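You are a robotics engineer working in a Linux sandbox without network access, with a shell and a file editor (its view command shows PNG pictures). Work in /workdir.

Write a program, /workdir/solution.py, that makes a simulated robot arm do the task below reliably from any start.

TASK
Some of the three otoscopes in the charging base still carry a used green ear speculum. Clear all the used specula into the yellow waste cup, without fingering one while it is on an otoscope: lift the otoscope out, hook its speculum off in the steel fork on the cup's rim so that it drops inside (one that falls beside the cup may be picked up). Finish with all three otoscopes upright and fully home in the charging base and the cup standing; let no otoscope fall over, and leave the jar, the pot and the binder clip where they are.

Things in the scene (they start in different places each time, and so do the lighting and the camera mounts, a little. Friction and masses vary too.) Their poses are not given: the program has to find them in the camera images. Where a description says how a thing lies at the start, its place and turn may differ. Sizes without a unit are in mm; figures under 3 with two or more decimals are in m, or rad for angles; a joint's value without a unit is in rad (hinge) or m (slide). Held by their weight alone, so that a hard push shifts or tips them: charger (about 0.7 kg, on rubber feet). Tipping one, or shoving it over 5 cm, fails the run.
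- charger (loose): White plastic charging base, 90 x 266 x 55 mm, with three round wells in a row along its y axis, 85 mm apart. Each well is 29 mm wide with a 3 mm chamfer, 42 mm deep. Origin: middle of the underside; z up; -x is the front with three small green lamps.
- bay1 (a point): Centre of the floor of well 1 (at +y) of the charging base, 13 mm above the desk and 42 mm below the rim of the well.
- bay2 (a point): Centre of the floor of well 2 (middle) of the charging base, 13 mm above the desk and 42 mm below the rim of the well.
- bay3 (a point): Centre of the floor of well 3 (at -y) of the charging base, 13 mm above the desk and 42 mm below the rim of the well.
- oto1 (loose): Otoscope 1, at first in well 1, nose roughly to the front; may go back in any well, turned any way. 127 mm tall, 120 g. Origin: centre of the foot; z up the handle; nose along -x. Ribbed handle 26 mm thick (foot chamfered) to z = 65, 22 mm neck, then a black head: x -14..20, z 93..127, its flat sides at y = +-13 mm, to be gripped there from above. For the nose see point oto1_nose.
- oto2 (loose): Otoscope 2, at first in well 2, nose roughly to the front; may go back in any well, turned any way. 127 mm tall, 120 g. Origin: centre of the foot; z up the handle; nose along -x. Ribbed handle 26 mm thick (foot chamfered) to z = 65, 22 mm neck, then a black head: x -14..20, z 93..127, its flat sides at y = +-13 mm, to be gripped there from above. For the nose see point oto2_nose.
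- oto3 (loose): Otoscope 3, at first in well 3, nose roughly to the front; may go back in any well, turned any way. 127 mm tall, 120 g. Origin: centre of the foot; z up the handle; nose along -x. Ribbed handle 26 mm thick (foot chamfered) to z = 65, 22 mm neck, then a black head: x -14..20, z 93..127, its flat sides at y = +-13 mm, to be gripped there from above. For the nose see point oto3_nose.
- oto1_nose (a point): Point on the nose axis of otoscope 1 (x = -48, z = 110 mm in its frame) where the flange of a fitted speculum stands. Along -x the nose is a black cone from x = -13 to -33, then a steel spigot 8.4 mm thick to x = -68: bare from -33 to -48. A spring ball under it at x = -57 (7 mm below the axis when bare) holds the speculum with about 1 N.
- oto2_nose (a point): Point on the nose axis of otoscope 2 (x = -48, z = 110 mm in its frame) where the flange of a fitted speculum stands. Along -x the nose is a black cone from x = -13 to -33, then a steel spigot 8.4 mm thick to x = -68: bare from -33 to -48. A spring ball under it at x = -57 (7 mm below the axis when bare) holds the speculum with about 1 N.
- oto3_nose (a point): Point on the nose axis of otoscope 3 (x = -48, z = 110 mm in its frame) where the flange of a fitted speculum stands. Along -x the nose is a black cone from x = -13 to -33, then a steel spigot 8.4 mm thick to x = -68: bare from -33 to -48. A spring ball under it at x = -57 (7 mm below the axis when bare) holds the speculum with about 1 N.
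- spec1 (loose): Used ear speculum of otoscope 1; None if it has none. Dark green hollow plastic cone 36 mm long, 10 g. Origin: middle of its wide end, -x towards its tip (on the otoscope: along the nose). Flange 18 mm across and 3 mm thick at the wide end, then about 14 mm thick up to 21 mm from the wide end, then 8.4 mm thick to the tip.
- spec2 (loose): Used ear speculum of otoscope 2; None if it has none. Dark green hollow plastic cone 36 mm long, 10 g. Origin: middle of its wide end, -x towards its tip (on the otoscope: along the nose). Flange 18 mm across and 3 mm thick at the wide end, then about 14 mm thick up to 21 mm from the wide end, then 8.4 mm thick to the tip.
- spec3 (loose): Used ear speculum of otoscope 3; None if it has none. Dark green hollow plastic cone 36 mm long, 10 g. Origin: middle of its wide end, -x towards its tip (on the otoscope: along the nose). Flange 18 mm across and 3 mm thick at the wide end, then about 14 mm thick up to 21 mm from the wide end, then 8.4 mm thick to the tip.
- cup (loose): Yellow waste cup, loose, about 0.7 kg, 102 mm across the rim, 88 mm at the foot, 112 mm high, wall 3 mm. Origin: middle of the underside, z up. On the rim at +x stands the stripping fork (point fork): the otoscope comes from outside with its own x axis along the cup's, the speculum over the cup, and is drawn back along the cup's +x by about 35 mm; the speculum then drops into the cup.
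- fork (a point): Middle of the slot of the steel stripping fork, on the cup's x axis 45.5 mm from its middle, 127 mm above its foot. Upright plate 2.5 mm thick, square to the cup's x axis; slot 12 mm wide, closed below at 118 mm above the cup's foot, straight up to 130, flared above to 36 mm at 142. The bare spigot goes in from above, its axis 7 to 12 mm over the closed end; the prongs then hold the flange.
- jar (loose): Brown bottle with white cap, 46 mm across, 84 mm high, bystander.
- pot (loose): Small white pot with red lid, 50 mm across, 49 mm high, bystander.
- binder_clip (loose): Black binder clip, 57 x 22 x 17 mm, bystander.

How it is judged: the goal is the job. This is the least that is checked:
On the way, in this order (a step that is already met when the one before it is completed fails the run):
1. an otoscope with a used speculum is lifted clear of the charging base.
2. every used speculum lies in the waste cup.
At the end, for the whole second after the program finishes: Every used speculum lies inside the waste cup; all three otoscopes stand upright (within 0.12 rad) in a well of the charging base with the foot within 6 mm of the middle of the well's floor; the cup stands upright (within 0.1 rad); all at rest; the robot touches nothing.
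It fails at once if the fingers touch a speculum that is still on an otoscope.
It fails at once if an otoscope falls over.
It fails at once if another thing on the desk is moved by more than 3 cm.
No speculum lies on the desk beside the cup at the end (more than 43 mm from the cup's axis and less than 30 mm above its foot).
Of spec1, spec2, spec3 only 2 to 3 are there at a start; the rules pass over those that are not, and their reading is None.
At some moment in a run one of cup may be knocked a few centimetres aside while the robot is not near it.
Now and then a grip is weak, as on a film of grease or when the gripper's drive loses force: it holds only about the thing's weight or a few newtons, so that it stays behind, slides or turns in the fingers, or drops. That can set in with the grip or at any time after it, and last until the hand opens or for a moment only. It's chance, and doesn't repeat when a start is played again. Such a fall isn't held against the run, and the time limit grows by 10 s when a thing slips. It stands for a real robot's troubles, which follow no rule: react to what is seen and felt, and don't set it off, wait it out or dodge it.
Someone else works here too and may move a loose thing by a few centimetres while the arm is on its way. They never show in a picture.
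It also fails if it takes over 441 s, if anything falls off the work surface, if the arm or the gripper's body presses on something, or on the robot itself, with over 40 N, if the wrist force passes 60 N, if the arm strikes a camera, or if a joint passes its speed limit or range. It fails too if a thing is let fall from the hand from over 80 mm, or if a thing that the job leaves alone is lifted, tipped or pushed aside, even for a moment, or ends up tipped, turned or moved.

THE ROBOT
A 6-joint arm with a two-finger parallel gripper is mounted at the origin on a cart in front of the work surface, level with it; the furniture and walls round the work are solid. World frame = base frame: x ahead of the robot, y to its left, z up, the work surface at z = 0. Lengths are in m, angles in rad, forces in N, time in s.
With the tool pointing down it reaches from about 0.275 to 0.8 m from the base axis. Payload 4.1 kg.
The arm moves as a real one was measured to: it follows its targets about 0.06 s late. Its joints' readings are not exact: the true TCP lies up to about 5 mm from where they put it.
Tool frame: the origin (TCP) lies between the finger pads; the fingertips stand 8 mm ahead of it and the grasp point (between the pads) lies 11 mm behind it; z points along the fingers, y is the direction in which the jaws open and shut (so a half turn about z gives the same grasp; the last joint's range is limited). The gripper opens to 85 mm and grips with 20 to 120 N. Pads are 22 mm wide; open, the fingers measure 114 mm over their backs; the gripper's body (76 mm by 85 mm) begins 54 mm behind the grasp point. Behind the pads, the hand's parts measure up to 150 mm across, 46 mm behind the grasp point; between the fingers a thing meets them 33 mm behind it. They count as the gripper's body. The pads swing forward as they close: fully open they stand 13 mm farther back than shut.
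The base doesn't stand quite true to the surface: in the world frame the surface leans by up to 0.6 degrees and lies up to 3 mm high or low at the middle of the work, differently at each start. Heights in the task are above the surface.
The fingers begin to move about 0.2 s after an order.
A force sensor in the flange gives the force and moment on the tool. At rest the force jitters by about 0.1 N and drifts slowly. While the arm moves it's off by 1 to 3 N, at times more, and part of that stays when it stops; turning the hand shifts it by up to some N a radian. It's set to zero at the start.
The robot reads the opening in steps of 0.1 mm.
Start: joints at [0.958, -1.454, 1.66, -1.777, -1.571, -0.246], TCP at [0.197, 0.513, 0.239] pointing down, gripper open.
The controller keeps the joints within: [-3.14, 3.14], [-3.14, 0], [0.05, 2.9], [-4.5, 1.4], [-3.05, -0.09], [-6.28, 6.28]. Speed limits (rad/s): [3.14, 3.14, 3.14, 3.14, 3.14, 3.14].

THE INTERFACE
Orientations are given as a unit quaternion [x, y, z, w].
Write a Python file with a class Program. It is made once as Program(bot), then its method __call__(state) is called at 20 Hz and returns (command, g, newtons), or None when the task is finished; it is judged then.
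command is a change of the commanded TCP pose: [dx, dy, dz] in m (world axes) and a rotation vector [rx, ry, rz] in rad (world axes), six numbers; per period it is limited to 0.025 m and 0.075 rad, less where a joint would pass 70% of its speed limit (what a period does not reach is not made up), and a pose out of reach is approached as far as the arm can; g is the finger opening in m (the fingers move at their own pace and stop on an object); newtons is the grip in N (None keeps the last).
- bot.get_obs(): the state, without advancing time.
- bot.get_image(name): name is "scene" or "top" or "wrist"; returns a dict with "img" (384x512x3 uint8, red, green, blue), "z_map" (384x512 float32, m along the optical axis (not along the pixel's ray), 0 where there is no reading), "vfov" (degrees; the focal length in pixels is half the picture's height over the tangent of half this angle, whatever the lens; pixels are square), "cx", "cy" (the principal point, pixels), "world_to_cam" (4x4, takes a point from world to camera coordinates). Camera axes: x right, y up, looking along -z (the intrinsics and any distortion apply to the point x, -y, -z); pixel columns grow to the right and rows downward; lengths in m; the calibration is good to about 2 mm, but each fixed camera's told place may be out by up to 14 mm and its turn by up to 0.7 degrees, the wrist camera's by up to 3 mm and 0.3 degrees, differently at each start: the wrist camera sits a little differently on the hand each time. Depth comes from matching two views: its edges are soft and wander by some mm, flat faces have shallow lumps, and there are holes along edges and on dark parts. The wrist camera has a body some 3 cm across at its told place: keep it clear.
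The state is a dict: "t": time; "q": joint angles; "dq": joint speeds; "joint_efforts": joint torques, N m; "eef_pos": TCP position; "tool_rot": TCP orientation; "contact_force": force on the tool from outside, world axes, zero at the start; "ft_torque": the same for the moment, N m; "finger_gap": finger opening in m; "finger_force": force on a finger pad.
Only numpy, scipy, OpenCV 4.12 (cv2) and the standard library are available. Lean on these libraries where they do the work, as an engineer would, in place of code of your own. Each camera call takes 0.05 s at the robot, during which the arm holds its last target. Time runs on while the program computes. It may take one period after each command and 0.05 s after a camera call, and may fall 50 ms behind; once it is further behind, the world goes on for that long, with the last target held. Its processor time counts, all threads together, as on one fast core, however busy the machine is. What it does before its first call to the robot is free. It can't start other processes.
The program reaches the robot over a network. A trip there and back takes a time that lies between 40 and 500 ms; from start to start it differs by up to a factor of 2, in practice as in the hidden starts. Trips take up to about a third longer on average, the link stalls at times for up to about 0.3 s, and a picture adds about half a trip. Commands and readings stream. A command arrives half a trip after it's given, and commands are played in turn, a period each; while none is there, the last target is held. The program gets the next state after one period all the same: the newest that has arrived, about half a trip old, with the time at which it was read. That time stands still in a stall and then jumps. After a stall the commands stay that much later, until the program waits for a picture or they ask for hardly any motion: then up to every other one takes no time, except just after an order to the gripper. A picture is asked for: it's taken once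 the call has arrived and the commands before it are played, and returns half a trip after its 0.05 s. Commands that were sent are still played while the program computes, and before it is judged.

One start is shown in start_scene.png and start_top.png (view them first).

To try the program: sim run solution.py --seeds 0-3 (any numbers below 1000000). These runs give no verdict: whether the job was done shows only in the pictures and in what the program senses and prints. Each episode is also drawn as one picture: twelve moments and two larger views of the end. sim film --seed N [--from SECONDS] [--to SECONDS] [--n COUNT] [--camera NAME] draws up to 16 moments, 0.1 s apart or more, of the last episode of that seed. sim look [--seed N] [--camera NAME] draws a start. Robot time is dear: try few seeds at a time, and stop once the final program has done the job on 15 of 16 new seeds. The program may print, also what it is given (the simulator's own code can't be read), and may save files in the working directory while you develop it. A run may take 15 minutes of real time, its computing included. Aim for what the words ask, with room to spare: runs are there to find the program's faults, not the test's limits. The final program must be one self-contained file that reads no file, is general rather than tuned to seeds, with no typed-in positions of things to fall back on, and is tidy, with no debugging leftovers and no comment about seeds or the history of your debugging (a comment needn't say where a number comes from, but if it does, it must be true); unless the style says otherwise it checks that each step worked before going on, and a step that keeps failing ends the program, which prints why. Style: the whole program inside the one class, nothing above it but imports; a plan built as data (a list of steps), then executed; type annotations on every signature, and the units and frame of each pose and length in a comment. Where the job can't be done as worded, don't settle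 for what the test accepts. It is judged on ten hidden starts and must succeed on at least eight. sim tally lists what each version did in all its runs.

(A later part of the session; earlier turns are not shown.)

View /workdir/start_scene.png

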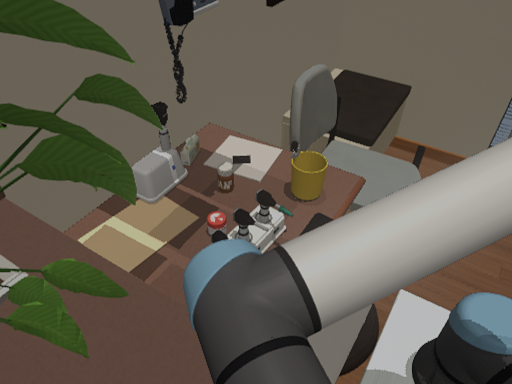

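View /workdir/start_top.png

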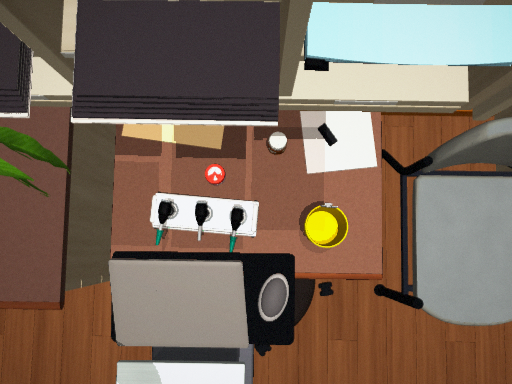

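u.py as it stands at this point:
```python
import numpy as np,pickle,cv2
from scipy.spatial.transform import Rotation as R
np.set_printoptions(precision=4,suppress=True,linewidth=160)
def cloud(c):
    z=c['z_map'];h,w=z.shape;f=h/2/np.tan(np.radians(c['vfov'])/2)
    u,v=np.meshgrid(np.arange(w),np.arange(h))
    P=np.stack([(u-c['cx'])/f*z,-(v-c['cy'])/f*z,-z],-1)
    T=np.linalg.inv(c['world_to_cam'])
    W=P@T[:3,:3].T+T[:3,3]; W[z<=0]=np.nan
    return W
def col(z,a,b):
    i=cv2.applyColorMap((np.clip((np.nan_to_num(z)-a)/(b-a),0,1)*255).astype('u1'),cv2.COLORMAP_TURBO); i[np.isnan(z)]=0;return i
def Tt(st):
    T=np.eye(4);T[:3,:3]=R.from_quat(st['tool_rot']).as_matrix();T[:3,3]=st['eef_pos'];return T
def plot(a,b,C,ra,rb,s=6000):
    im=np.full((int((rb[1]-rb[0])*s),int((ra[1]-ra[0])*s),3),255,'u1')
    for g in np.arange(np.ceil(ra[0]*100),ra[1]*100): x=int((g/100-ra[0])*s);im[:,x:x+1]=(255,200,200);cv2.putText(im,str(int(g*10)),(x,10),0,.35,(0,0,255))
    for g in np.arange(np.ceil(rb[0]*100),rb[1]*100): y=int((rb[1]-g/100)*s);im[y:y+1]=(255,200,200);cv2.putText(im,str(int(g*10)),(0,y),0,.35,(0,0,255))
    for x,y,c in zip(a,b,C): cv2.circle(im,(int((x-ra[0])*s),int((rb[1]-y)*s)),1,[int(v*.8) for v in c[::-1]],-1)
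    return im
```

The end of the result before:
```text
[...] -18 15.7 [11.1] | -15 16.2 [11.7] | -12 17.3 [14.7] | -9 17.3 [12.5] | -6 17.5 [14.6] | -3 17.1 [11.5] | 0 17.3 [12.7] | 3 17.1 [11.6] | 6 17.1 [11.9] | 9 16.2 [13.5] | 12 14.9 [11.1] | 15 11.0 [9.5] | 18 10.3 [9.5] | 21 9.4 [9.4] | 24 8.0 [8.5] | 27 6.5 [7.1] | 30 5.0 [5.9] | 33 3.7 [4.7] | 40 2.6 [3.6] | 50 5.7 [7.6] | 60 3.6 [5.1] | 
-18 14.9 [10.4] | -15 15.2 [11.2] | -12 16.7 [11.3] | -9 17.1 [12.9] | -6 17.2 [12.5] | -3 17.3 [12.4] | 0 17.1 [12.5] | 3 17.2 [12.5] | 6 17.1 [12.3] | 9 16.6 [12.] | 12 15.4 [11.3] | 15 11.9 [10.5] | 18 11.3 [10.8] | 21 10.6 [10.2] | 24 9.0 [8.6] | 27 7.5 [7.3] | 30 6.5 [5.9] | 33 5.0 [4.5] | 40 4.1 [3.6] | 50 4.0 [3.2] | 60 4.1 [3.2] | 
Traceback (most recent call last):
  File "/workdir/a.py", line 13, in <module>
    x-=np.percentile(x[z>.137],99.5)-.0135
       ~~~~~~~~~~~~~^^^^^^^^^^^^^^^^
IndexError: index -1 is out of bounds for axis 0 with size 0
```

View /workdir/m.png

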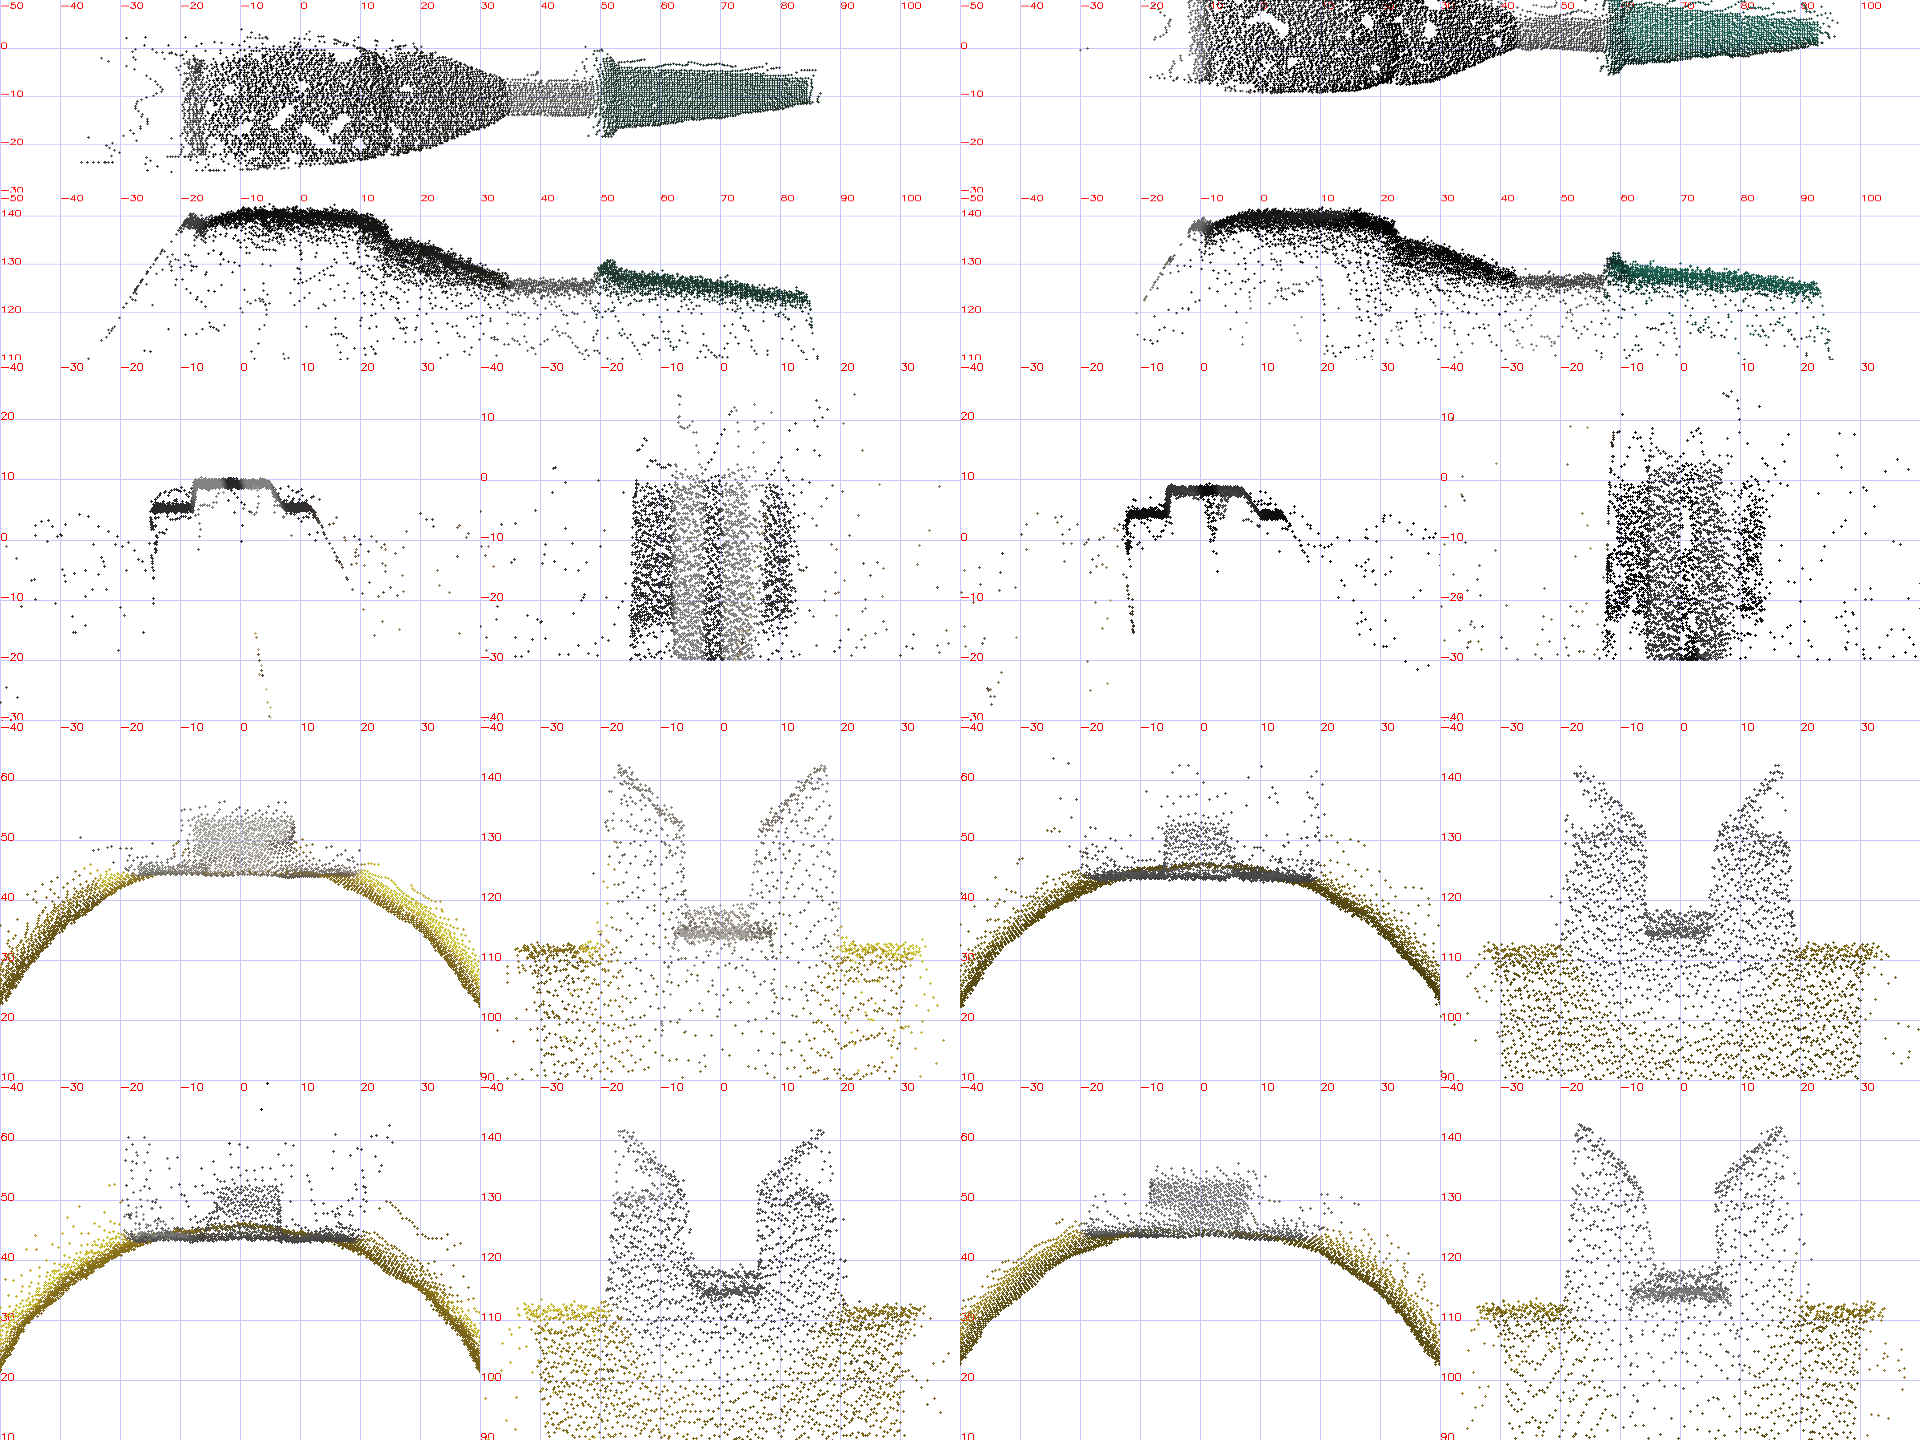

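```bash
cd /workdir; cat > solution.py <<'E'
from __future__ import annotations

from types import SimpleNamespace
from typing import Any, Callable, Generator, Sequence

import cv2
import numpy as np
from scipy import ndimage
from scipy.optimize import least_squares
from scipy.spatial import cKDTree
from scipy.spatial.transform import Rotation


class Program:
    """Strips the used specula off the otoscopes in the waste cup's fork.

    Lengths are in m, angles in rad, forces in N; a pose is a 4x4 matrix. Frames:
      world  the robot's base frame.
      tool   origin at the TCP, z along the fingers, wrist camera on the +x side.
      desk   the world, levelled for one picture so that the desk top is z = 0.
      scope  origin where an otoscope's handle and nose axes cross, x out along the nose,
             z up the handle.
      fork   origin in the middle of the slot, x towards the cup's axis, z up.
    """

    class Fault(Exception):
        """A step's check failed."""

    PERIOD = 0.05  # s
    TRIES = 5  # failures of one step that end the program

    # Otoscope, m, scope frame.
    FOOT_Z = -0.110
    HOOK_X = 0.041  # the part of the bare spigot that goes into the slot
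    GRIP_Z = -0.018  # the TCP, when the head is gripped
    # Heights, m, desk frame.
    WELL_FLOOR = 0.013
    WELL_RIM = 0.055
    SEATED_Z = 0.123  # nose axis of an otoscope that is home
    SLOT_Z = 0.1275  # nose axis in the fork
    CARRY_Z = 0.275  # nose axis when the foot clears the other otoscopes and the fork
    # Cup, m from its axis.
    FORK_RADIUS = 0.0455
    RIM_RADIUS = 0.051
    # Lower and upper corner of the part of the room that is searched, m, world x and y.
    DESK_AREA = ((0.25, -0.56), (0.76, 0.20))
    # Gripper: opening in m, grips in N.
    OPEN = 0.056
    GRIP = 60.0
    FIRM_GRIP = 120.0

    # ------------------------------------------------------------------ plan

    def __init__(self, bot: Any) -> None:
        self.bot = bot
        self.state: dict = {}
        self.target: np.ndarray | None = None  # commanded tool pose, world
        self.opening = 0.0  # commanded, m
        self.newtons = self.GRIP
        self.camera_shift = np.zeros(3)  # correction of the wrist camera's place, m, tool
        self.row: np.ndarray | None = None  # middle of the row of noses, x to the front, world
        self.fork: np.ndarray | None = None  # fork pose, world
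        self.held: np.ndarray | None = None  # pose of the otoscope in the hand, tool
        self.home: np.ndarray | None = None  # pose it is to go back to, world
        self.loaded = False  # whether it carries a speculum
        self.commands = self.execute([(self.leave_start,), (self.calibrate,), (self.survey,)])

    def __call__(self, state: dict) -> tuple[np.ndarray, float, float] | None:
        self.state = state
        if self.target is None:
            self.target = self.tool_pose()
        return next(self.commands, None)

    def execute(self, plan: list[tuple]) -> Generator:
        """Run (step, *arguments) tuples. A step may return more steps, which are run next."""
        failures: dict[str, int] = {}
        while plan:
            step, *arguments = plan.pop(0)
            name = step.__name__
            try:
                plan = ((yield from step(*arguments)) or []) + plan
            except self.Fault as fault:
                failures[name] = failures.get(name, 0) + 1
                print(f"{self.state['t']:.1f} s: {name} failed: {fault}")
                if failures[name] >= self.TRIES:
                    print(f"Giving up: {name} failed {self.TRIES} times.")
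                    return
                plan = self.recovery_plan(step)
        print("Done: three bare otoscopes are home and no speculum is seen outside the cup.")

    def clearing_plan(self, scopes: list[np.ndarray]) -> list[tuple]:
        """The steps that clear the otoscopes at these poses (world) and inspect the result."""
        plan: list[tuple] = []
        for scope in scopes:
            plan += [(self.grip, scope), (self.lift,), (self.reach_fork,), (self.strip,),
                     (self.rise,), (self.reach_well,), (self.seat,)]
        return plan + [(self.rise,), (self.survey,)]

    def recovery_plan(self, failed: Callable) -> list[tuple]:
        """The steps after a failure: put back what is held, then take stock afresh."""
        if failed in (self.leave_start, self.calibrate):
            return [(self.leave_start,), (self.calibrate,), (self.survey,)]
        put_back = [] if self.held is None else [(self.rise,), (self.reach_well,), (self.seat,)]
        return put_back + [(self.rise,), (self.survey,)]

    # ----------------------------------------------------------------- steps

    def leave_start(self) -> Generator:
        """Swing round the corner of the high counter to the front of the desk."""
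        x, y = self.target[:2, 3]
        down = self.target[:3, :3]
        yield from self.move(self.pose((x, y, 0.28), down))  # m, world
        yield from self.move(self.pose((0.32, 0.14, 0.28), down))  # m, world

    def calibrate(self) -> Generator:
        """Find how far the wrist camera is from its told place by looking at the shut pads."""
        yield from self.fingers(0.0)
        view = yield from self.look()
        points = self.apply(np.linalg.inv(view.tool) @ view.desk, view.points[view.smooth])  # tool
        x, y, z = points.T
        near = (abs(x - 0.011) < 0.008) & (abs(y) < 0.02) & (abs(z + 0.014) < 0.008)
        self.require(near.sum() > 100, "the finger pads are not seen")
        face = near & (x > np.percentile(x[near], 90) - 0.0015)
        middle = np.percentile(y[face], [3, 97]).mean()
        self.camera_shift += (0.011 - np.median(x[face]), -middle, 0.0)
        self.opening = self.OPEN

    def survey(self) -> Generator:
        """Look everything over and return the steps that remain to be done."""
        overview = yield from self.look("top")
        cup, self.row = self.rough_layout(overview)
        heading = self.heading(self.row)

        view = yield from self.look_at(cup, heading, 0.22)
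        self.fork = self.find_fork(view)

        view = yield from self.look_at(self.row[:3, 3], heading, 0.25)
        scopes = self.find_standing(view)
        self.require(len(scopes) == 3, f"{len(scopes)} otoscopes are seen in the charging base")
        used = [scope for scope in scopes if self.has_speculum(view, scope)]
        return self.clearing_plan(used) if used else []

    def grip(self, scope: np.ndarray) -> Generator:
        """Grip the head of the otoscope that stands near this pose (world)."""
        self.opening = self.OPEN
        grasp = self.pose((0, 0, self.GRIP_Z), self.turn("x", np.pi))  # tool pose, scope
        for _ in range(3):
            yield from self.move(self.raised(self.upright(scope) @ grasp, 0.065))
            view = yield from self.look()
            before, scope = scope, self.nearest(self.find_standing(view), scope, "the otoscope")
            if self.distance(before, scope) < 0.006:
                break
        self.home = self.upright(scope)
        yield from self.move(scope @ self.pose((0, 0, 0.05)) @ grasp)
        yield from self.move(scope @ grasp, speed=0.06, limit=15)
        yield from self.fingers(0.0)
        self.held = np.linalg.inv(grasp)
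        try:
            yield from self.look_holding()
        except self.Fault:
            yield from self.release()
            raise

    def lift(self) -> Generator:
        """Draw the otoscope out of its well, making sure part way that it comes along."""
        start, held = self.target, self.held
        try:
            yield from self.move(self.raised(start, 0.018), speed=0.05, limit=20)
            yield from self.look_holding()
            self.require(self.foot_shift(held, self.held) < 0.004, "it slides in the fingers")
        except self.Fault:
            if self.held is not None:
                gained = (self.target @ self.held)[2, 3] - (start @ held)[2, 3]  # m
                yield from self.move(self.raised(self.target, min(0.0, 0.003 - gained)), 0.04)
            yield from self.release()
            raise
        yield from self.move(self.raised(start, 0.05), speed=0.06, limit=20)
        yield from self.rise()

    def reach_fork(self) -> Generator:
        """Bring the bare spigot just over the slot, following the cup if it has moved."""
        lookout = self.pose((-self.HOOK_X, -0.05, self.CARRY_Z - self.SLOT_Z))  # scope pose, fork
        yield from self.carry(self.fork @ lookout)
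        view = yield from self.look_holding()
        self.fork = self.find_fork(view)
        self.hooked = self.free_hook_pose(view)
        yield from self.carry(self.raised(self.fork @ self.hooked, self.CARRY_Z - self.SLOT_Z))
        for height in (0.09, 0.03):  # m over the slot
            yield from self.refind_fork()
            yield from self.carry(self.raised(self.fork @ self.hooked, height), 0.1, limit=15)

    def strip(self) -> Generator:
        """Lower the spigot into the slot and draw back until the speculum drops."""
        yield from self.refind_fork()
        hooked = self.fork @ self.hooked
        yield from self.carry(self.raised(hooked, 0.026), 0.04, limit=10)
        yield from self.carry(hooked, 0.025, limit=8)
        yield from self.carry(hooked @ self.pose((-0.036, 0, 0)), 0.025, limit=8)
        yield from self.look_holding()
        self.require(not self.loaded, "the speculum is still on")

    def reach_well(self) -> Generator:
        """Bring the foot just over the empty well, following the base if it has moved."""
        over_rim = self.WELL_RIM - self.WELL_FLOOR + 0.02  # m above home
        for height, aside in ((self.CARRY_Z - self.SEATED_Z, 0.04), (over_rim, 0.022)):
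            yield from self.carry(self.home @ self.pose((0, -aside, height)), limit=20)
            view = yield from self.look_holding()
            self.home = self.nearest(self.find_wells(view), self.home, "the empty well")
            yield from self.carry(self.home @ self.pose((0, 0.022 - aside, height)))

    def seat(self) -> Generator:
        """Lower the otoscope into its well, let go, and see that it stands home."""
        yield from self.carry(self.raised(self.home, 0.032), 0.02, limit=12)
        yield from self.carry(self.raised(self.home, 0.012), 0.03, limit=20)
        yield from self.look_holding()
        yield from self.carry(self.raised(self.home, 0.002), 0.02, limit=20)
        yield from self.release()
        yield from self.move(self.raised(self.target, 0.065), 0.1)
        view = yield from self.look()
        self.nearest(self.find_standing(view), self.home, "the seated otoscope", within=0.015)

    def rise(self) -> Generator:
        """Go straight up to where the hand and what it holds clear everything on the desk."""
        height = 0.22 - self.target[2, 3]  # m
        if self.held is not None:
            height = self.CARRY_Z - (self.target @ self.held)[2, 3]
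        if height > 0:
            yield from self.move(self.raised(self.target, height), speed=0.2)

    # ------------------------------------------------------- looking and checks

    def require(self, condition: bool, complaint: str) -> None:
        if not condition:
            raise self.Fault(complaint)

    def nearest(self, poses: list[np.ndarray], expected: np.ndarray, what: str,
                within: float = 0.07) -> np.ndarray:
        """The pose closest to the expected one (all world), at most `within` m from it."""
        poses = [pose for pose in poses if self.distance(pose, expected) < within]
        self.require(bool(poses), f"{what} is not seen")
        return min(poses, key=lambda pose: self.distance(pose, expected))

    def look(self, camera: str = "wrist") -> Generator:
        """Let the arm come to rest and return a view."""
        yield from self.hold(4)
        picture = self.bot.get_image(camera)
        self.state = self.bot.get_obs()
        return self.make_view(picture, camera == "wrist")

    def look_at(self, place: np.ndarray, heading: float, height: float) -> Generator:
        """Return a wrist view of a place (m, world), with the TCP at this world z and heading."""
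        above = self.pose((place[0], place[1], height), self.turn("z", heading))
        yield from self.move(above @ self.pose((-0.02, -0.02, 0), self.turn("x", np.pi)))
        return (yield from self.look())

    def look_holding(self) -> Generator:
        """Return a wrist view, after measuring in it how the otoscope sits in the fingers."""
        view = yield from self.look()
        held = self.find_held(view) if self.state["finger_gap"] > 0.015 else None
        if held is None:
            yield from self.release()
            raise self.Fault("the otoscope is not in the fingers")
        if self.foot_shift(held, self.held) > 0.004:
            self.newtons = self.FIRM_GRIP
        self.held = held
        self.loaded = self.has_speculum(view, view.tool @ held)
        return view

    def refind_fork(self) -> Generator:
        """Measure the fork and the held otoscope again from close by."""
        view = yield from self.look_holding()
        before, self.fork = self.fork, self.find_fork(view)
        self.require(self.distance(before, self.fork) < 0.006, "the cup has moved")

    # ---------------------------------------------------------------- motion

    def hold(self, periods: int) -> Generator:
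        for _ in range(periods):
            yield np.zeros(6), self.opening, self.newtons

    def fingers(self, opening: float) -> Generator:
        """Order an opening (m) and wait until the fingers have stopped."""
        self.opening = opening
        ordered = since = self.state["t"]
        first = gap = self.state["finger_gap"]
        while self.state["t"] - since < (1.5 if gap == first else 0.25):
            yield from self.hold(1)
            if abs(self.state["finger_gap"] - gap) > 0.0004:
                gap, since = self.state["finger_gap"], self.state["t"]
            self.require(self.state["t"] - ordered < 8, "the fingers do not come to rest")

    def release(self) -> Generator:
        self.held = None
        self.newtons = self.GRIP
        yield from self.fingers(self.OPEN)

    def carry(self, scope: np.ndarray, speed: float = 0.3, limit: float = np.inf) -> Generator:
        """Move the held otoscope to this pose (world)."""
        yield from self.move(scope @ np.linalg.inv(self.held), speed, limit)

    def move(self, goal: np.ndarray, speed: float = 0.3, limit: float = np.inf) -> Generator:
        """Move the tool straight to a pose (world), at a peak speed in m/s.

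        Fails if the wrist force changes by more than `limit` N on the way.
        """
        start, force = self.target, self.state["contact_force"]
        travel = goal[:3, 3] - start[:3, 3]
        quaternion = Rotation.from_matrix(goal[:3, :3] @ start[:3, :3].T).as_quat(canonical=True)
        spin = 2 * np.arctan2(quaternion[2], quaternion[3])  # about world z
        swing = np.arctan2(goal[1, 3], goal[0, 3]) - np.arctan2(start[1, 3], start[0, 3])
        last_joint = self.state["q"][5] + swing - spin
        if abs(last_joint) > 5.3 and abs(spin) > 0.5:  # go the other way round
            spin += 2 * np.pi * np.sign(last_joint)
        spun = self.turn("z", spin) @ start[:3, :3]
        tilt = Rotation.from_matrix(spun.T @ goal[:3, :3]).as_rotvec()  # tool axes
        seconds = max(np.linalg.norm(travel) / speed, abs(spin) / 1.2, np.linalg.norm(tilt) / 0.5)
        count = int(np.pi / 2 * seconds / self.PERIOD) + 4
        for share in (1 - np.cos(np.linspace(0, np.pi, count + 1)[1:])) / 2:
            tilted = start[:3, :3] @ Rotation.from_rotvec(share * tilt).as_matrix()
            step = self.pose(start[:3, 3] + share * travel, self.turn("z", share * spin) @ tilted)
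            turn = Rotation.from_matrix(step[:3, :3] @ self.target[:3, :3].T).as_rotvec()
            command = np.r_[step[:3, 3] - self.target[:3, 3], turn]
            self.target = step
            yield command, self.opening, self.newtons
            pressed = np.linalg.norm(self.state["contact_force"] - force)
            self.require(pressed < limit, f"met {pressed:.0f} N on the way")

    # ------------------------------------------------------------ perception

    def make_view(self, picture: dict, on_wrist: bool) -> SimpleNamespace:
        """Turn a picture into points (m, desk frame, NaN without depth) and colour masks.

        The view also holds the `desk` and `tool` poses (world) and the `eye` (m, desk frame).
        """
        tool = self.tool_pose()
        camera = np.linalg.inv(picture["world_to_cam"])
        if on_wrist:
            camera[:3, 3] += tool[:3, :3] @ self.camera_shift
        depth = picture["z_map"]
        focal = len(depth) / 2 / np.tan(np.radians(picture["vfov"]) / 2)
        rows, columns = np.indices(depth.shape)
        rays = np.dstack([(columns - picture["cx"]) / focal, (picture["cy"] - rows) / focal,
                          -np.ones(depth.shape)])
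        points = self.apply(camera, rays * np.where(depth > 0, depth, np.nan)[..., None])
        hue, saturation, value = cv2.split(cv2.cvtColor(picture["img"], cv2.COLOR_RGB2HSV))
        wood = ((hue < 13) | (hue > 172)) & (saturation > 40) & (abs(points[..., 2]) < 0.025)
        desk = self.fit_desk(points[wood][::23])
        level = np.linalg.inv(desk)
        spread = cv2.morphologyEx(depth, cv2.MORPH_GRADIENT, np.ones((3, 3), np.uint8))
        return SimpleNamespace(
            tool=tool, desk=desk, eye=self.apply(level, camera[:3, 3]),
            points=self.apply(level, points), rays=rays @ (level @ camera)[:3, :3].T,
            smooth=(depth > 0) & (spread < 0.04 * depth),
            yellow=(hue > 20) & (hue < 36) & (saturation > 140) & (value > 35),
            green=(hue > 68) & (hue < 96) & (saturation > 80) & (value > 22),
            grey=saturation < 70)

    def fit_desk(self, points: np.ndarray) -> np.ndarray:
        """The pose (world) of the desk frame, from points on the desk top (m, world)."""
        self.require(len(points) > 100, "the desk is not seen")
        design = np.c_[points[:, :2], np.ones(len(points))]
        start = (0, 0, np.median(points[:, 2]))
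        slope_x, slope_y, height = least_squares(lambda plane: design @ plane - points[:, 2], start,
                                                 loss="cauchy", f_scale=0.0015).x
        return self.pose((0, 0, height), Rotation.from_rotvec((slope_y, -slope_x, 0)).as_matrix())

    def on_desk(self, view: SimpleNamespace) -> np.ndarray:
        """Mask of the pixels over the desk."""
        low, high = self.DESK_AREA
        return np.all((view.points[..., :2] > low) & (view.points[..., :2] < high), axis=-1)

    def rough_layout(self, view: SimpleNamespace) -> tuple[np.ndarray, np.ndarray]:
        """From the top view: the cup's place (m, world) and the pose of the row (world)."""
        height, area = view.points[..., 2], self.on_desk(view)
        cups = self.blobs(view.yellow & area & (height < 0.13), 300, bridge=5)
        self.require(bool(cups), "the cup is not seen")
        cup = max(cups, key=lambda blob: np.sum(height[blob] > 0.04))
        cup = np.percentile(view.points[cup], [2, 98], axis=0).mean(axis=0)
        apart = np.linalg.norm(view.points[..., :2] - cup[:2], axis=-1) > 0.06
        tall = view.points[area & apart & (abs(height - 0.13) < 0.025)]
        for blob in self.blobs(area & apart & (abs(height - self.WELL_RIM) < 0.01), 1000):
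            middle, sides, degrees = cv2.minAreaRect(view.points[blob][:, :2].astype(np.float32))
            if np.sum(np.linalg.norm(tall[:, :2] - middle, axis=1) < 0.11) > 100:
                heading = np.radians(degrees) + (np.pi / 2 if sides[0] > sides[1] else 0)
                heading += np.pi * (np.cos(heading) > 0)
                base = self.pose((*middle, self.SEATED_Z), self.turn("z", heading))
                return cup, base @ self.pose((0.02, 0, 0))
        raise self.Fault("the charging base is not seen")

    def find_fork(self, view: SimpleNamespace) -> np.ndarray:
        """The fork pose (world): a cone is fitted to the cup's inside, then the plate to its rim."""
        height = view.points[..., 2]
        wall = view.points[view.yellow & view.smooth & (height > 0.025) & (height < 0.105)][::5]
        self.require(len(wall) > 150, "the cup is not seen")

        def off_wall(centre: np.ndarray) -> np.ndarray:
            outward = wall[:, :2] - centre
            outside = np.sum(outward * (view.eye - wall)[:, :2], axis=1) > 0.003 * view.eye[2]
            radius = 0.0415 + 0.048 * wall[:, 2] + 0.0035 * outside
            return np.linalg.norm(outward, axis=1) - radius

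        start, _ = cv2.minEnclosingCircle(wall[:, :2].astype(np.float32))
        cone = least_squares(off_wall, start, loss="cauchy", f_scale=0.001)
        self.require(np.median(abs(cone.fun)) < 0.0015, "the cup is not seen standing upright")
        steel = view.points[view.grey & (height > 0.119) & (height < 0.145)] - (*cone.x, 0)
        steel = steel[abs(np.hypot(steel[:, 0], steel[:, 1]) - 0.047) < 0.005]
        self.require(len(steel) > 40, "the fork is not seen")

        def misfit(bearing: float) -> float:
            x, y, z = (steel @ self.turn("z", bearing)).T
            slot = np.interp(z, (0.131, 0.142), (0.006, 0.016))  # half its width, m
            beside = np.maximum(np.maximum(slot - abs(y), abs(y) - 0.0185) + 0.0005, 0)
            return float(np.minimum(beside**2 + 0.2 * (x - 0.0445) ** 2, 0.003**2).mean())

        bearing = min(np.arange(0, 2 * np.pi, 0.05), key=misfit)
        bearing = min(bearing + np.arange(-0.06, 0.06, 0.002), key=misfit)
        cup = self.pose((*cone.x, self.SLOT_Z), self.turn("z", bearing + np.pi))
        return view.desk @ cup @ self.pose((-self.FORK_RADIUS, 0, 0))

    def free_hook_pose(self, view: SimpleNamespace) -> np.ndarray:
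        """The hooked otoscope's pose (fork), rolled about its nose if the handle needs room."""
        height = view.points[..., 2]
        things = view.points[view.smooth & ~view.yellow & (height > 0.01) & (height < 0.15)]
        things = self.apply(np.linalg.inv(self.fork) @ view.desk, things)  # fork
        things = cKDTree(things[things[:, 0] < -0.018])
        sweep = np.mgrid[-0.036:0:5j, 0:0:1j, self.FOOT_Z + 0.013:0:12j].reshape(3, -1).T  # scope
        poses = [self.pose((-self.HOOK_X, 0, 0), self.turn("x", roll))
                 for roll in (0, 0.2, -0.2, 0.4, -0.4, 0.6, -0.6)]

        def room(pose: np.ndarray) -> float:
            path = [self.apply(self.raised(pose, up), sweep) for up in np.arange(0, 0.13, 0.01)]
            return min(0.019, things.query(np.vstack(path), distance_upper_bound=0.03)[0].min())

        return max(poses, key=room)

    def find_wells(self, view: SimpleNamespace) -> list[np.ndarray]:
        """For each empty well, the pose (world) in which the held otoscope would be home."""
        height = view.points[..., 2]
        cut = self.WELL_RIM - 0.003  # the foot of the chamfer, m, desk frame
        section = (view.eye + view.rays * (cut - view.eye[2]) / view.rays[..., 2:])[..., :2]
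        wells = []
        for blob in self.blobs((height < cut) & (height > 0.006), 250):
            outline = cv2.convexHull(section[blob].astype(np.float32) * 1000)  # mm
            centre, radius = cv2.minEnclosingCircle(outline)
            if 12.5 < radius < 18 and cv2.contourArea(outline) > 0.7 * np.pi * radius**2:
                place = (centre[0] / 1000, centre[1] / 1000, self.SEATED_Z)
                wells.append(view.desk @ self.pose(place, self.turn("z", self.heading(self.home))))
        return wells

    def find_standing(self, view: SimpleNamespace) -> list[np.ndarray]:
        """The poses (world) of the otoscopes that stand upright and home in the base."""
        height = view.points[..., 2]
        scopes = []
        for blob in self.blobs((height > 0.116) & (height < 0.152) & ~view.yellow, 900, bridge=3):
            points = view.points[blob & view.smooth]
            head = points[points[:, 2] > 0.135]
            if len(head) < 100:
                continue
            middle = np.median(head[:, :2], axis=0)
            reach = points[:, :2] - middle
            nose = reach[np.linalg.norm(reach, axis=1) > 0.03].sum(axis=0)
            guess = self.pose((*middle, self.SEATED_Z), self.turn("z", np.arctan2(*nose[::-1])))
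            body = view.points[view.smooth & (height > 0.06) & (height < 0.152)]
            body = body[self.off_scope(self.apply(np.linalg.inv(guess), body), True) < 0.01]
            loaded = np.sum(view.green & blob) > 40
            scope, share = self.fit_scope(body, guess @ self.pose((0.003, 0, 0)), loaded)
            if share > 0.7 and abs(scope[2, 3] - self.SEATED_Z) < 0.004 and scope[2, 2] > 0.993:
                scopes.append(view.desk @ scope)
        return scopes

    def find_held(self, view: SimpleNamespace) -> np.ndarray | None:
        """The pose (tool) of the otoscope between the fingers, or None if none fits there."""
        mask = view.smooth & ~view.yellow
        points = self.apply(np.linalg.inv(view.tool) @ view.desk, view.points[mask])  # tool
        x, y, z = points.T
        inside = (abs(y) < 0.011) & (abs(x - 0.03) < 0.065) & (abs(z + 0.02) < 0.024)
        if inside.sum() < 300:
            return None
        loaded = np.sum(view.green[mask] & inside) > 100
        scope, share = self.fit_scope(points[inside], self.held, loaded, free=(0, 1, 2, 4, 5))
        return scope if share > 0.6 else None

    def has_speculum(self, view: SimpleNamespace, scope: np.ndarray) -> bool:
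        """Whether there is green on the nose of the otoscope at this pose (world)."""
        x, y, z = self.apply(np.linalg.inv(scope) @ view.desk, view.points[view.green]).T
        return bool(np.sum((abs(x - 0.065) < 0.025) & (np.hypot(y, z) < 0.013)) > 40)

    def fit_scope(self, points: np.ndarray, guess: np.ndarray, loaded: bool,
                  free: Sequence[int] = range(6)) -> tuple[np.ndarray, float]:
        """Fit the otoscope's shape to points (m, in the frame that the guess is given in).

        `free` picks among the shifts along and turns about the scope's x, y and z.
        Returns the pose and the share of the points that lie on the shape.
        """
        local = self.apply(np.linalg.inv(guess), points[::len(points) // 1200 + 1])

        def change(values: np.ndarray) -> np.ndarray:
            motion = np.zeros(6)
            motion[list(free)] = values
            return self.pose(motion[:3], Rotation.from_rotvec(20 * motion[3:]).as_matrix())

        def residuals(values: np.ndarray) -> np.ndarray:
            off = self.off_scope(self.apply(np.linalg.inv(change(values)), local), loaded)
            return 1000 * np.r_[off, 0.3 * values]  # mm

        values = np.zeros(len(free))
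        for scale in (3.0, 0.7):  # mm
            fit = least_squares(residuals, values, loss="cauchy", f_scale=scale, x_scale=0.003,
                                ftol=1e-4, max_nfev=20)
            values = fit.x
        return guess @ change(values), float(np.mean(abs(fit.fun) < 2.0))

    @staticmethod
    def off_scope(points: np.ndarray, loaded: bool) -> np.ndarray:
        """Roughly the signed distance (m) from points (m, scope frame) to the otoscope."""
        x, y, z = 1000 * points.T  # mm, as are the sizes below

        def capped(side: np.ndarray, end: np.ndarray) -> np.ndarray:
            outside = np.hypot(np.maximum(side, 0), np.maximum(end, 0))
            return outside + np.minimum(np.maximum(side, end), 0)

        stations, radii = [13, 21, 33, 33.5], [12.2, 10.4, 5.2, 4.2]
        if loaded:
            stations, radii = stations + [47, 48, 51, 52, 84], radii + [4.2, 8.6, 8.6, 7.2, 3.6]
        nose = capped(np.hypot(y, z) - np.interp(x, stations, radii),
                      np.maximum(5 - x, x - (84 if loaded else 68)))
        oval = np.cbrt(abs(y / 13) ** 3 + abs(z / 17.2) ** 3) + 1e-6
        taper = np.interp(x, (-16, -10, 6, 14), (1.8, 0, 0, 2.2))
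        head = capped(np.hypot(y, z) * (1 - 1 / oval) + taper, abs(x + 3) - 17)
        handle = capped(np.hypot(x, y) - np.interp(z, (-45, -43), (13, 11)), abs(z + 60) - 50)
        return np.minimum(np.minimum(nose, head), handle) / 1000

    @staticmethod
    def blobs(mask: np.ndarray, least: int, bridge: int = 1) -> list[np.ndarray]:
        """The mask's parts of at least so many pixels, largest first, joined over small gaps."""
        labels, _ = ndimage.label(cv2.dilate(mask.astype(np.uint8), np.ones((bridge, bridge))))
        sizes = np.bincount(labels[mask])
        return [mask & (labels == label) for label in np.argsort(-sizes) if sizes[label] >= least]

    # -------------------------------------------------------------- geometry

    def tool_pose(self) -> np.ndarray:
        """The tool pose as last read (world)."""
        turn = Rotation.from_quat(self.state["tool_rot"]).as_matrix()
        return self.pose(self.state["eef_pos"], turn)

    def raised(self, pose: np.ndarray, height: float) -> np.ndarray:
        """The pose, moved by so many m along the z axis of the frame it is given in."""
        return self.pose((0, 0, height)) @ pose

    def upright(self, pose: np.ndarray) -> np.ndarray:
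        """The pose (world) without its lean."""
        return self.pose(pose[:3, 3], self.turn("z", self.heading(pose)))

    def foot_shift(self, first: np.ndarray, second: np.ndarray) -> float:
        """How far apart (m) the foot is in two otoscope poses given in one frame."""
        foot = self.pose((0, 0, self.FOOT_Z))
        return self.distance(first @ foot, second @ foot)

    @staticmethod
    def pose(place: Sequence[float], turn: np.ndarray | None = None) -> np.ndarray:
        """A pose from a place (m) and a rotation matrix."""
        pose = np.eye(4)
        pose[:3, 3] = place
        if turn is not None:
            pose[:3, :3] = turn
        return pose

    @staticmethod
    def turn(axis: str, angle: float) -> np.ndarray:
        return Rotation.from_euler(axis, angle).as_matrix()

    @staticmethod
    def apply(pose: np.ndarray, points: np.ndarray) -> np.ndarray:
        """Take points (m) from the pose's own frame to the frame that it is given in."""
        return points @ pose[:3, :3].T + pose[:3, 3]

    @staticmethod
    def heading(pose: np.ndarray) -> float:
        """The bearing (rad) of the pose's x axis about z."""
        return float(np.arctan2(pose[1, 0], pose[0, 0]))

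    @staticmethod
    def distance(first: np.ndarray, second: np.ndarray) -> float:
        """The distance (m) between the origins of two poses given in one frame."""
        return float(np.linalg.norm(first[:3, 3] - second[:3, 3]))
E
cat > tail.py <<'E'

import pickle, os, sys, traceback
Base=Program
class Program(Base):
    def __init__(s,bot):
        s.pics=[];s.log=[];s.txt=[];super().__init__(bot)
    def note(s,*a): s.txt.append('%.1f '%s.state['t']+' '.join(str(x) for x in a))
    def fmt(s,T): return '%s %s'%(np.round(T[:3,3]*1e3,1),np.round(Rotation.from_matrix(T[:3,:3]).as_euler('xyz',degrees=True),1))
    def where(s):
        g=s.commands;n=[]
        while g is not None: n.append(g.gi_code.co_name);g=g.gi_yieldfrom
        return '/'.join(n[1:])
    def __call__(s,st):
        np.set_printoptions(suppress=True,linewidth=200)
        try: r=super().__call__(st)
        except Exception: print(traceback.format_exc());r=None
        s.log.append((st['t'],s.where(),st['eef_pos'],st['contact_force'],st['ft_torque'],st['finger_gap'],st['finger_force'],st['q']))
        if r is None or len(s.log)%100==0:
            if hasattr(s,'dir'): pickle.dump(s.log,open(s.dir+'/log.pkl','wb'));open(s.dir+'/txt','w').write('\n'.join(s.txt)+'\n')
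        return r
    def make_view(s,p,w):
        if not hasattr(s,'dir'):
            s.dir='/workdir/d/r%d'%(p['cx']*1e4%1e5);os.makedirs(s.dir,exist_ok=True);print(s.dir);s.n=0
        f=sys._getframe();n=[]
        while f and f.f_code.co_name!='execute': n.append(f.f_code.co_name);f=f.f_back
        pickle.dump(dict(p,st=s.state,wrist=w,shift=s.camera_shift.copy(),held=s.held,home=s.home,fork=s.fork,step=n[-1]),open(s.dir+'/%03d.pkl'%s.n,'wb'))
        s.note('VIEW',s.n,n[-1],'gap %.1f ff %.0f'%(s.state['finger_gap']*1e3,s.state['finger_force']),'lag %.1f'%(1e3*s.distance(s.target,s.tool_pose())),np.round(s.state['contact_force'],1));s.n+=1
        return super().make_view(p,w)
    def find_held(s,v):
        r=super().find_held(v);s.note('    held',None if r is None else s.fmt(r),round(getattr(s,'sh',0),2));return r
    def fit_scope(s,*a,**k):
        r=super().fit_scope(*a,**k);s.sh=r[1];return r
    def find_fork(s,v):
        r=super().find_fork(v);s.note('    fork',s.fmt(r));return r
    def find_wells(s,*v):
        r=super().find_wells(*v);[s.note('    well',s.fmt(x)) for x in r];return r
    def find_standing(s,v):
        r=super().find_standing(v);[s.note('    stand',s.fmt(x)) for x in r];return r
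E
cat > a.py <<'E'
from u import *
import glob,time
exec(open('solution.py').read().split('\n',1)[1].join(['from __future__ import annotations\n','']))
fmt=lambda T:'%s %s'%(np.round(T[:3,3]*1e3,1),np.round(R.from_matrix(T[:3,:3]).as_euler('xyz',degrees=True),1))
for f in sorted(glob.glob('d/p1_*')):
    D=pickle.load(open(f,'rb'));p=Program(None)
    for c in D:
        p.state=c.get('st',D[1]['st']);t=time.process_time();v=p.make_view(c,c['name']!='top');print(c['name'],time.process_time()-t)
        if c['name']=='top': a,b=p.rough_layout(v);print(a,fmt(b))
        elif 'cup' in c['name']: print('  ',fmt(p.find_fork(v)))
        else: [print('  ',fmt(x),p.has_speculum(v,x)) for x in p.find_standing(v)]
        print('   t',time.process_time()-t)
E
OMP_NUM_THREADS=1 python3 a.py
```

```text
top 0.03840734400000001
[ 0.5064 -0.3155  0.0506] [ 542.  -173.6  123. ] [  0.    0.  176.9]
   t 0.05643086399999997
survey 0.02119142700000004
   [ 572.2 -208.2  122.2] [  0.3   1.9 179.2] True
   [573.4 -38.8 122. ] [ -0.4   1.8 177.8] True
   [ 577.1 -123.2  121.9] [   0.6   -0.4 -178.8] False
   t 0.071284385
survey low 0.010498434000000001
   [ 571.8 -207.8  122.3] [  0.4   1.9 179.5] True
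   [572.3 -38.4 122. ] [  0.1   2.  177.7] True
   [ 577.  -122.9  122. ] [  -0.3   -0.3 -179.3] False
   t 0.051977172000000016
oto 0.014090918000000008
   [ 572.6 -208.   122.3] [ -0.3   2.  179. ] True
   [ 576.4 -123.4  121.7] [  -0.1   -0.6 -179.9] False
   t 0.04873345800000001
oto2 0.01112620200000003
   [ 571.6 -207.7  122.2] [  0.3   1.8 179.3] True
   [572.4 -38.4 122. ] [ -0.1   1.8 177.9] True
   [ 576.8 -123.1  122. ] [   0.8   -0.4 -179.8] False
   t 0.06169291100000007
closed 0.011469005000000032
   [572.5 -38.2 122.1] [  0.1   1.8 177.9] True
   [ 571.6 -207.8  122.2] [  0.3   1.8 179.3] True
   [ 576.8 -122.9  122. ] [   0.8   -0.3 -179.5] False
   t 0.06153012299999994
cup 0.01095553199999999
   [ 476.9 -309.5  127.2] [ -0.3   0.4 -29.7]
   t 0.01758178899999996
cuplow 0.012156363000000003
   [ 476.4 -309.1  127.2] [ -0.3   0.4 -29.5]
   t 0.019899821999999956
cuplow2 0.011173191999999998
   [ 472.9 -306.6  127.4] [ -0.2   0.6 -29.3]
   t 0.01921103099999999
top 0.015064319000000048
Traceback (most recent call last):
  File "/workdir/a.py", line 9, in <module>
    if c['name']=='top': a,b=p.rough_layout(v);print(a,fmt(b))
                             ~~~~~~~~~~~~~~^^^
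  File "<string>", line 388, in rough_layout
Program.Fault: the charging base is not seen
```

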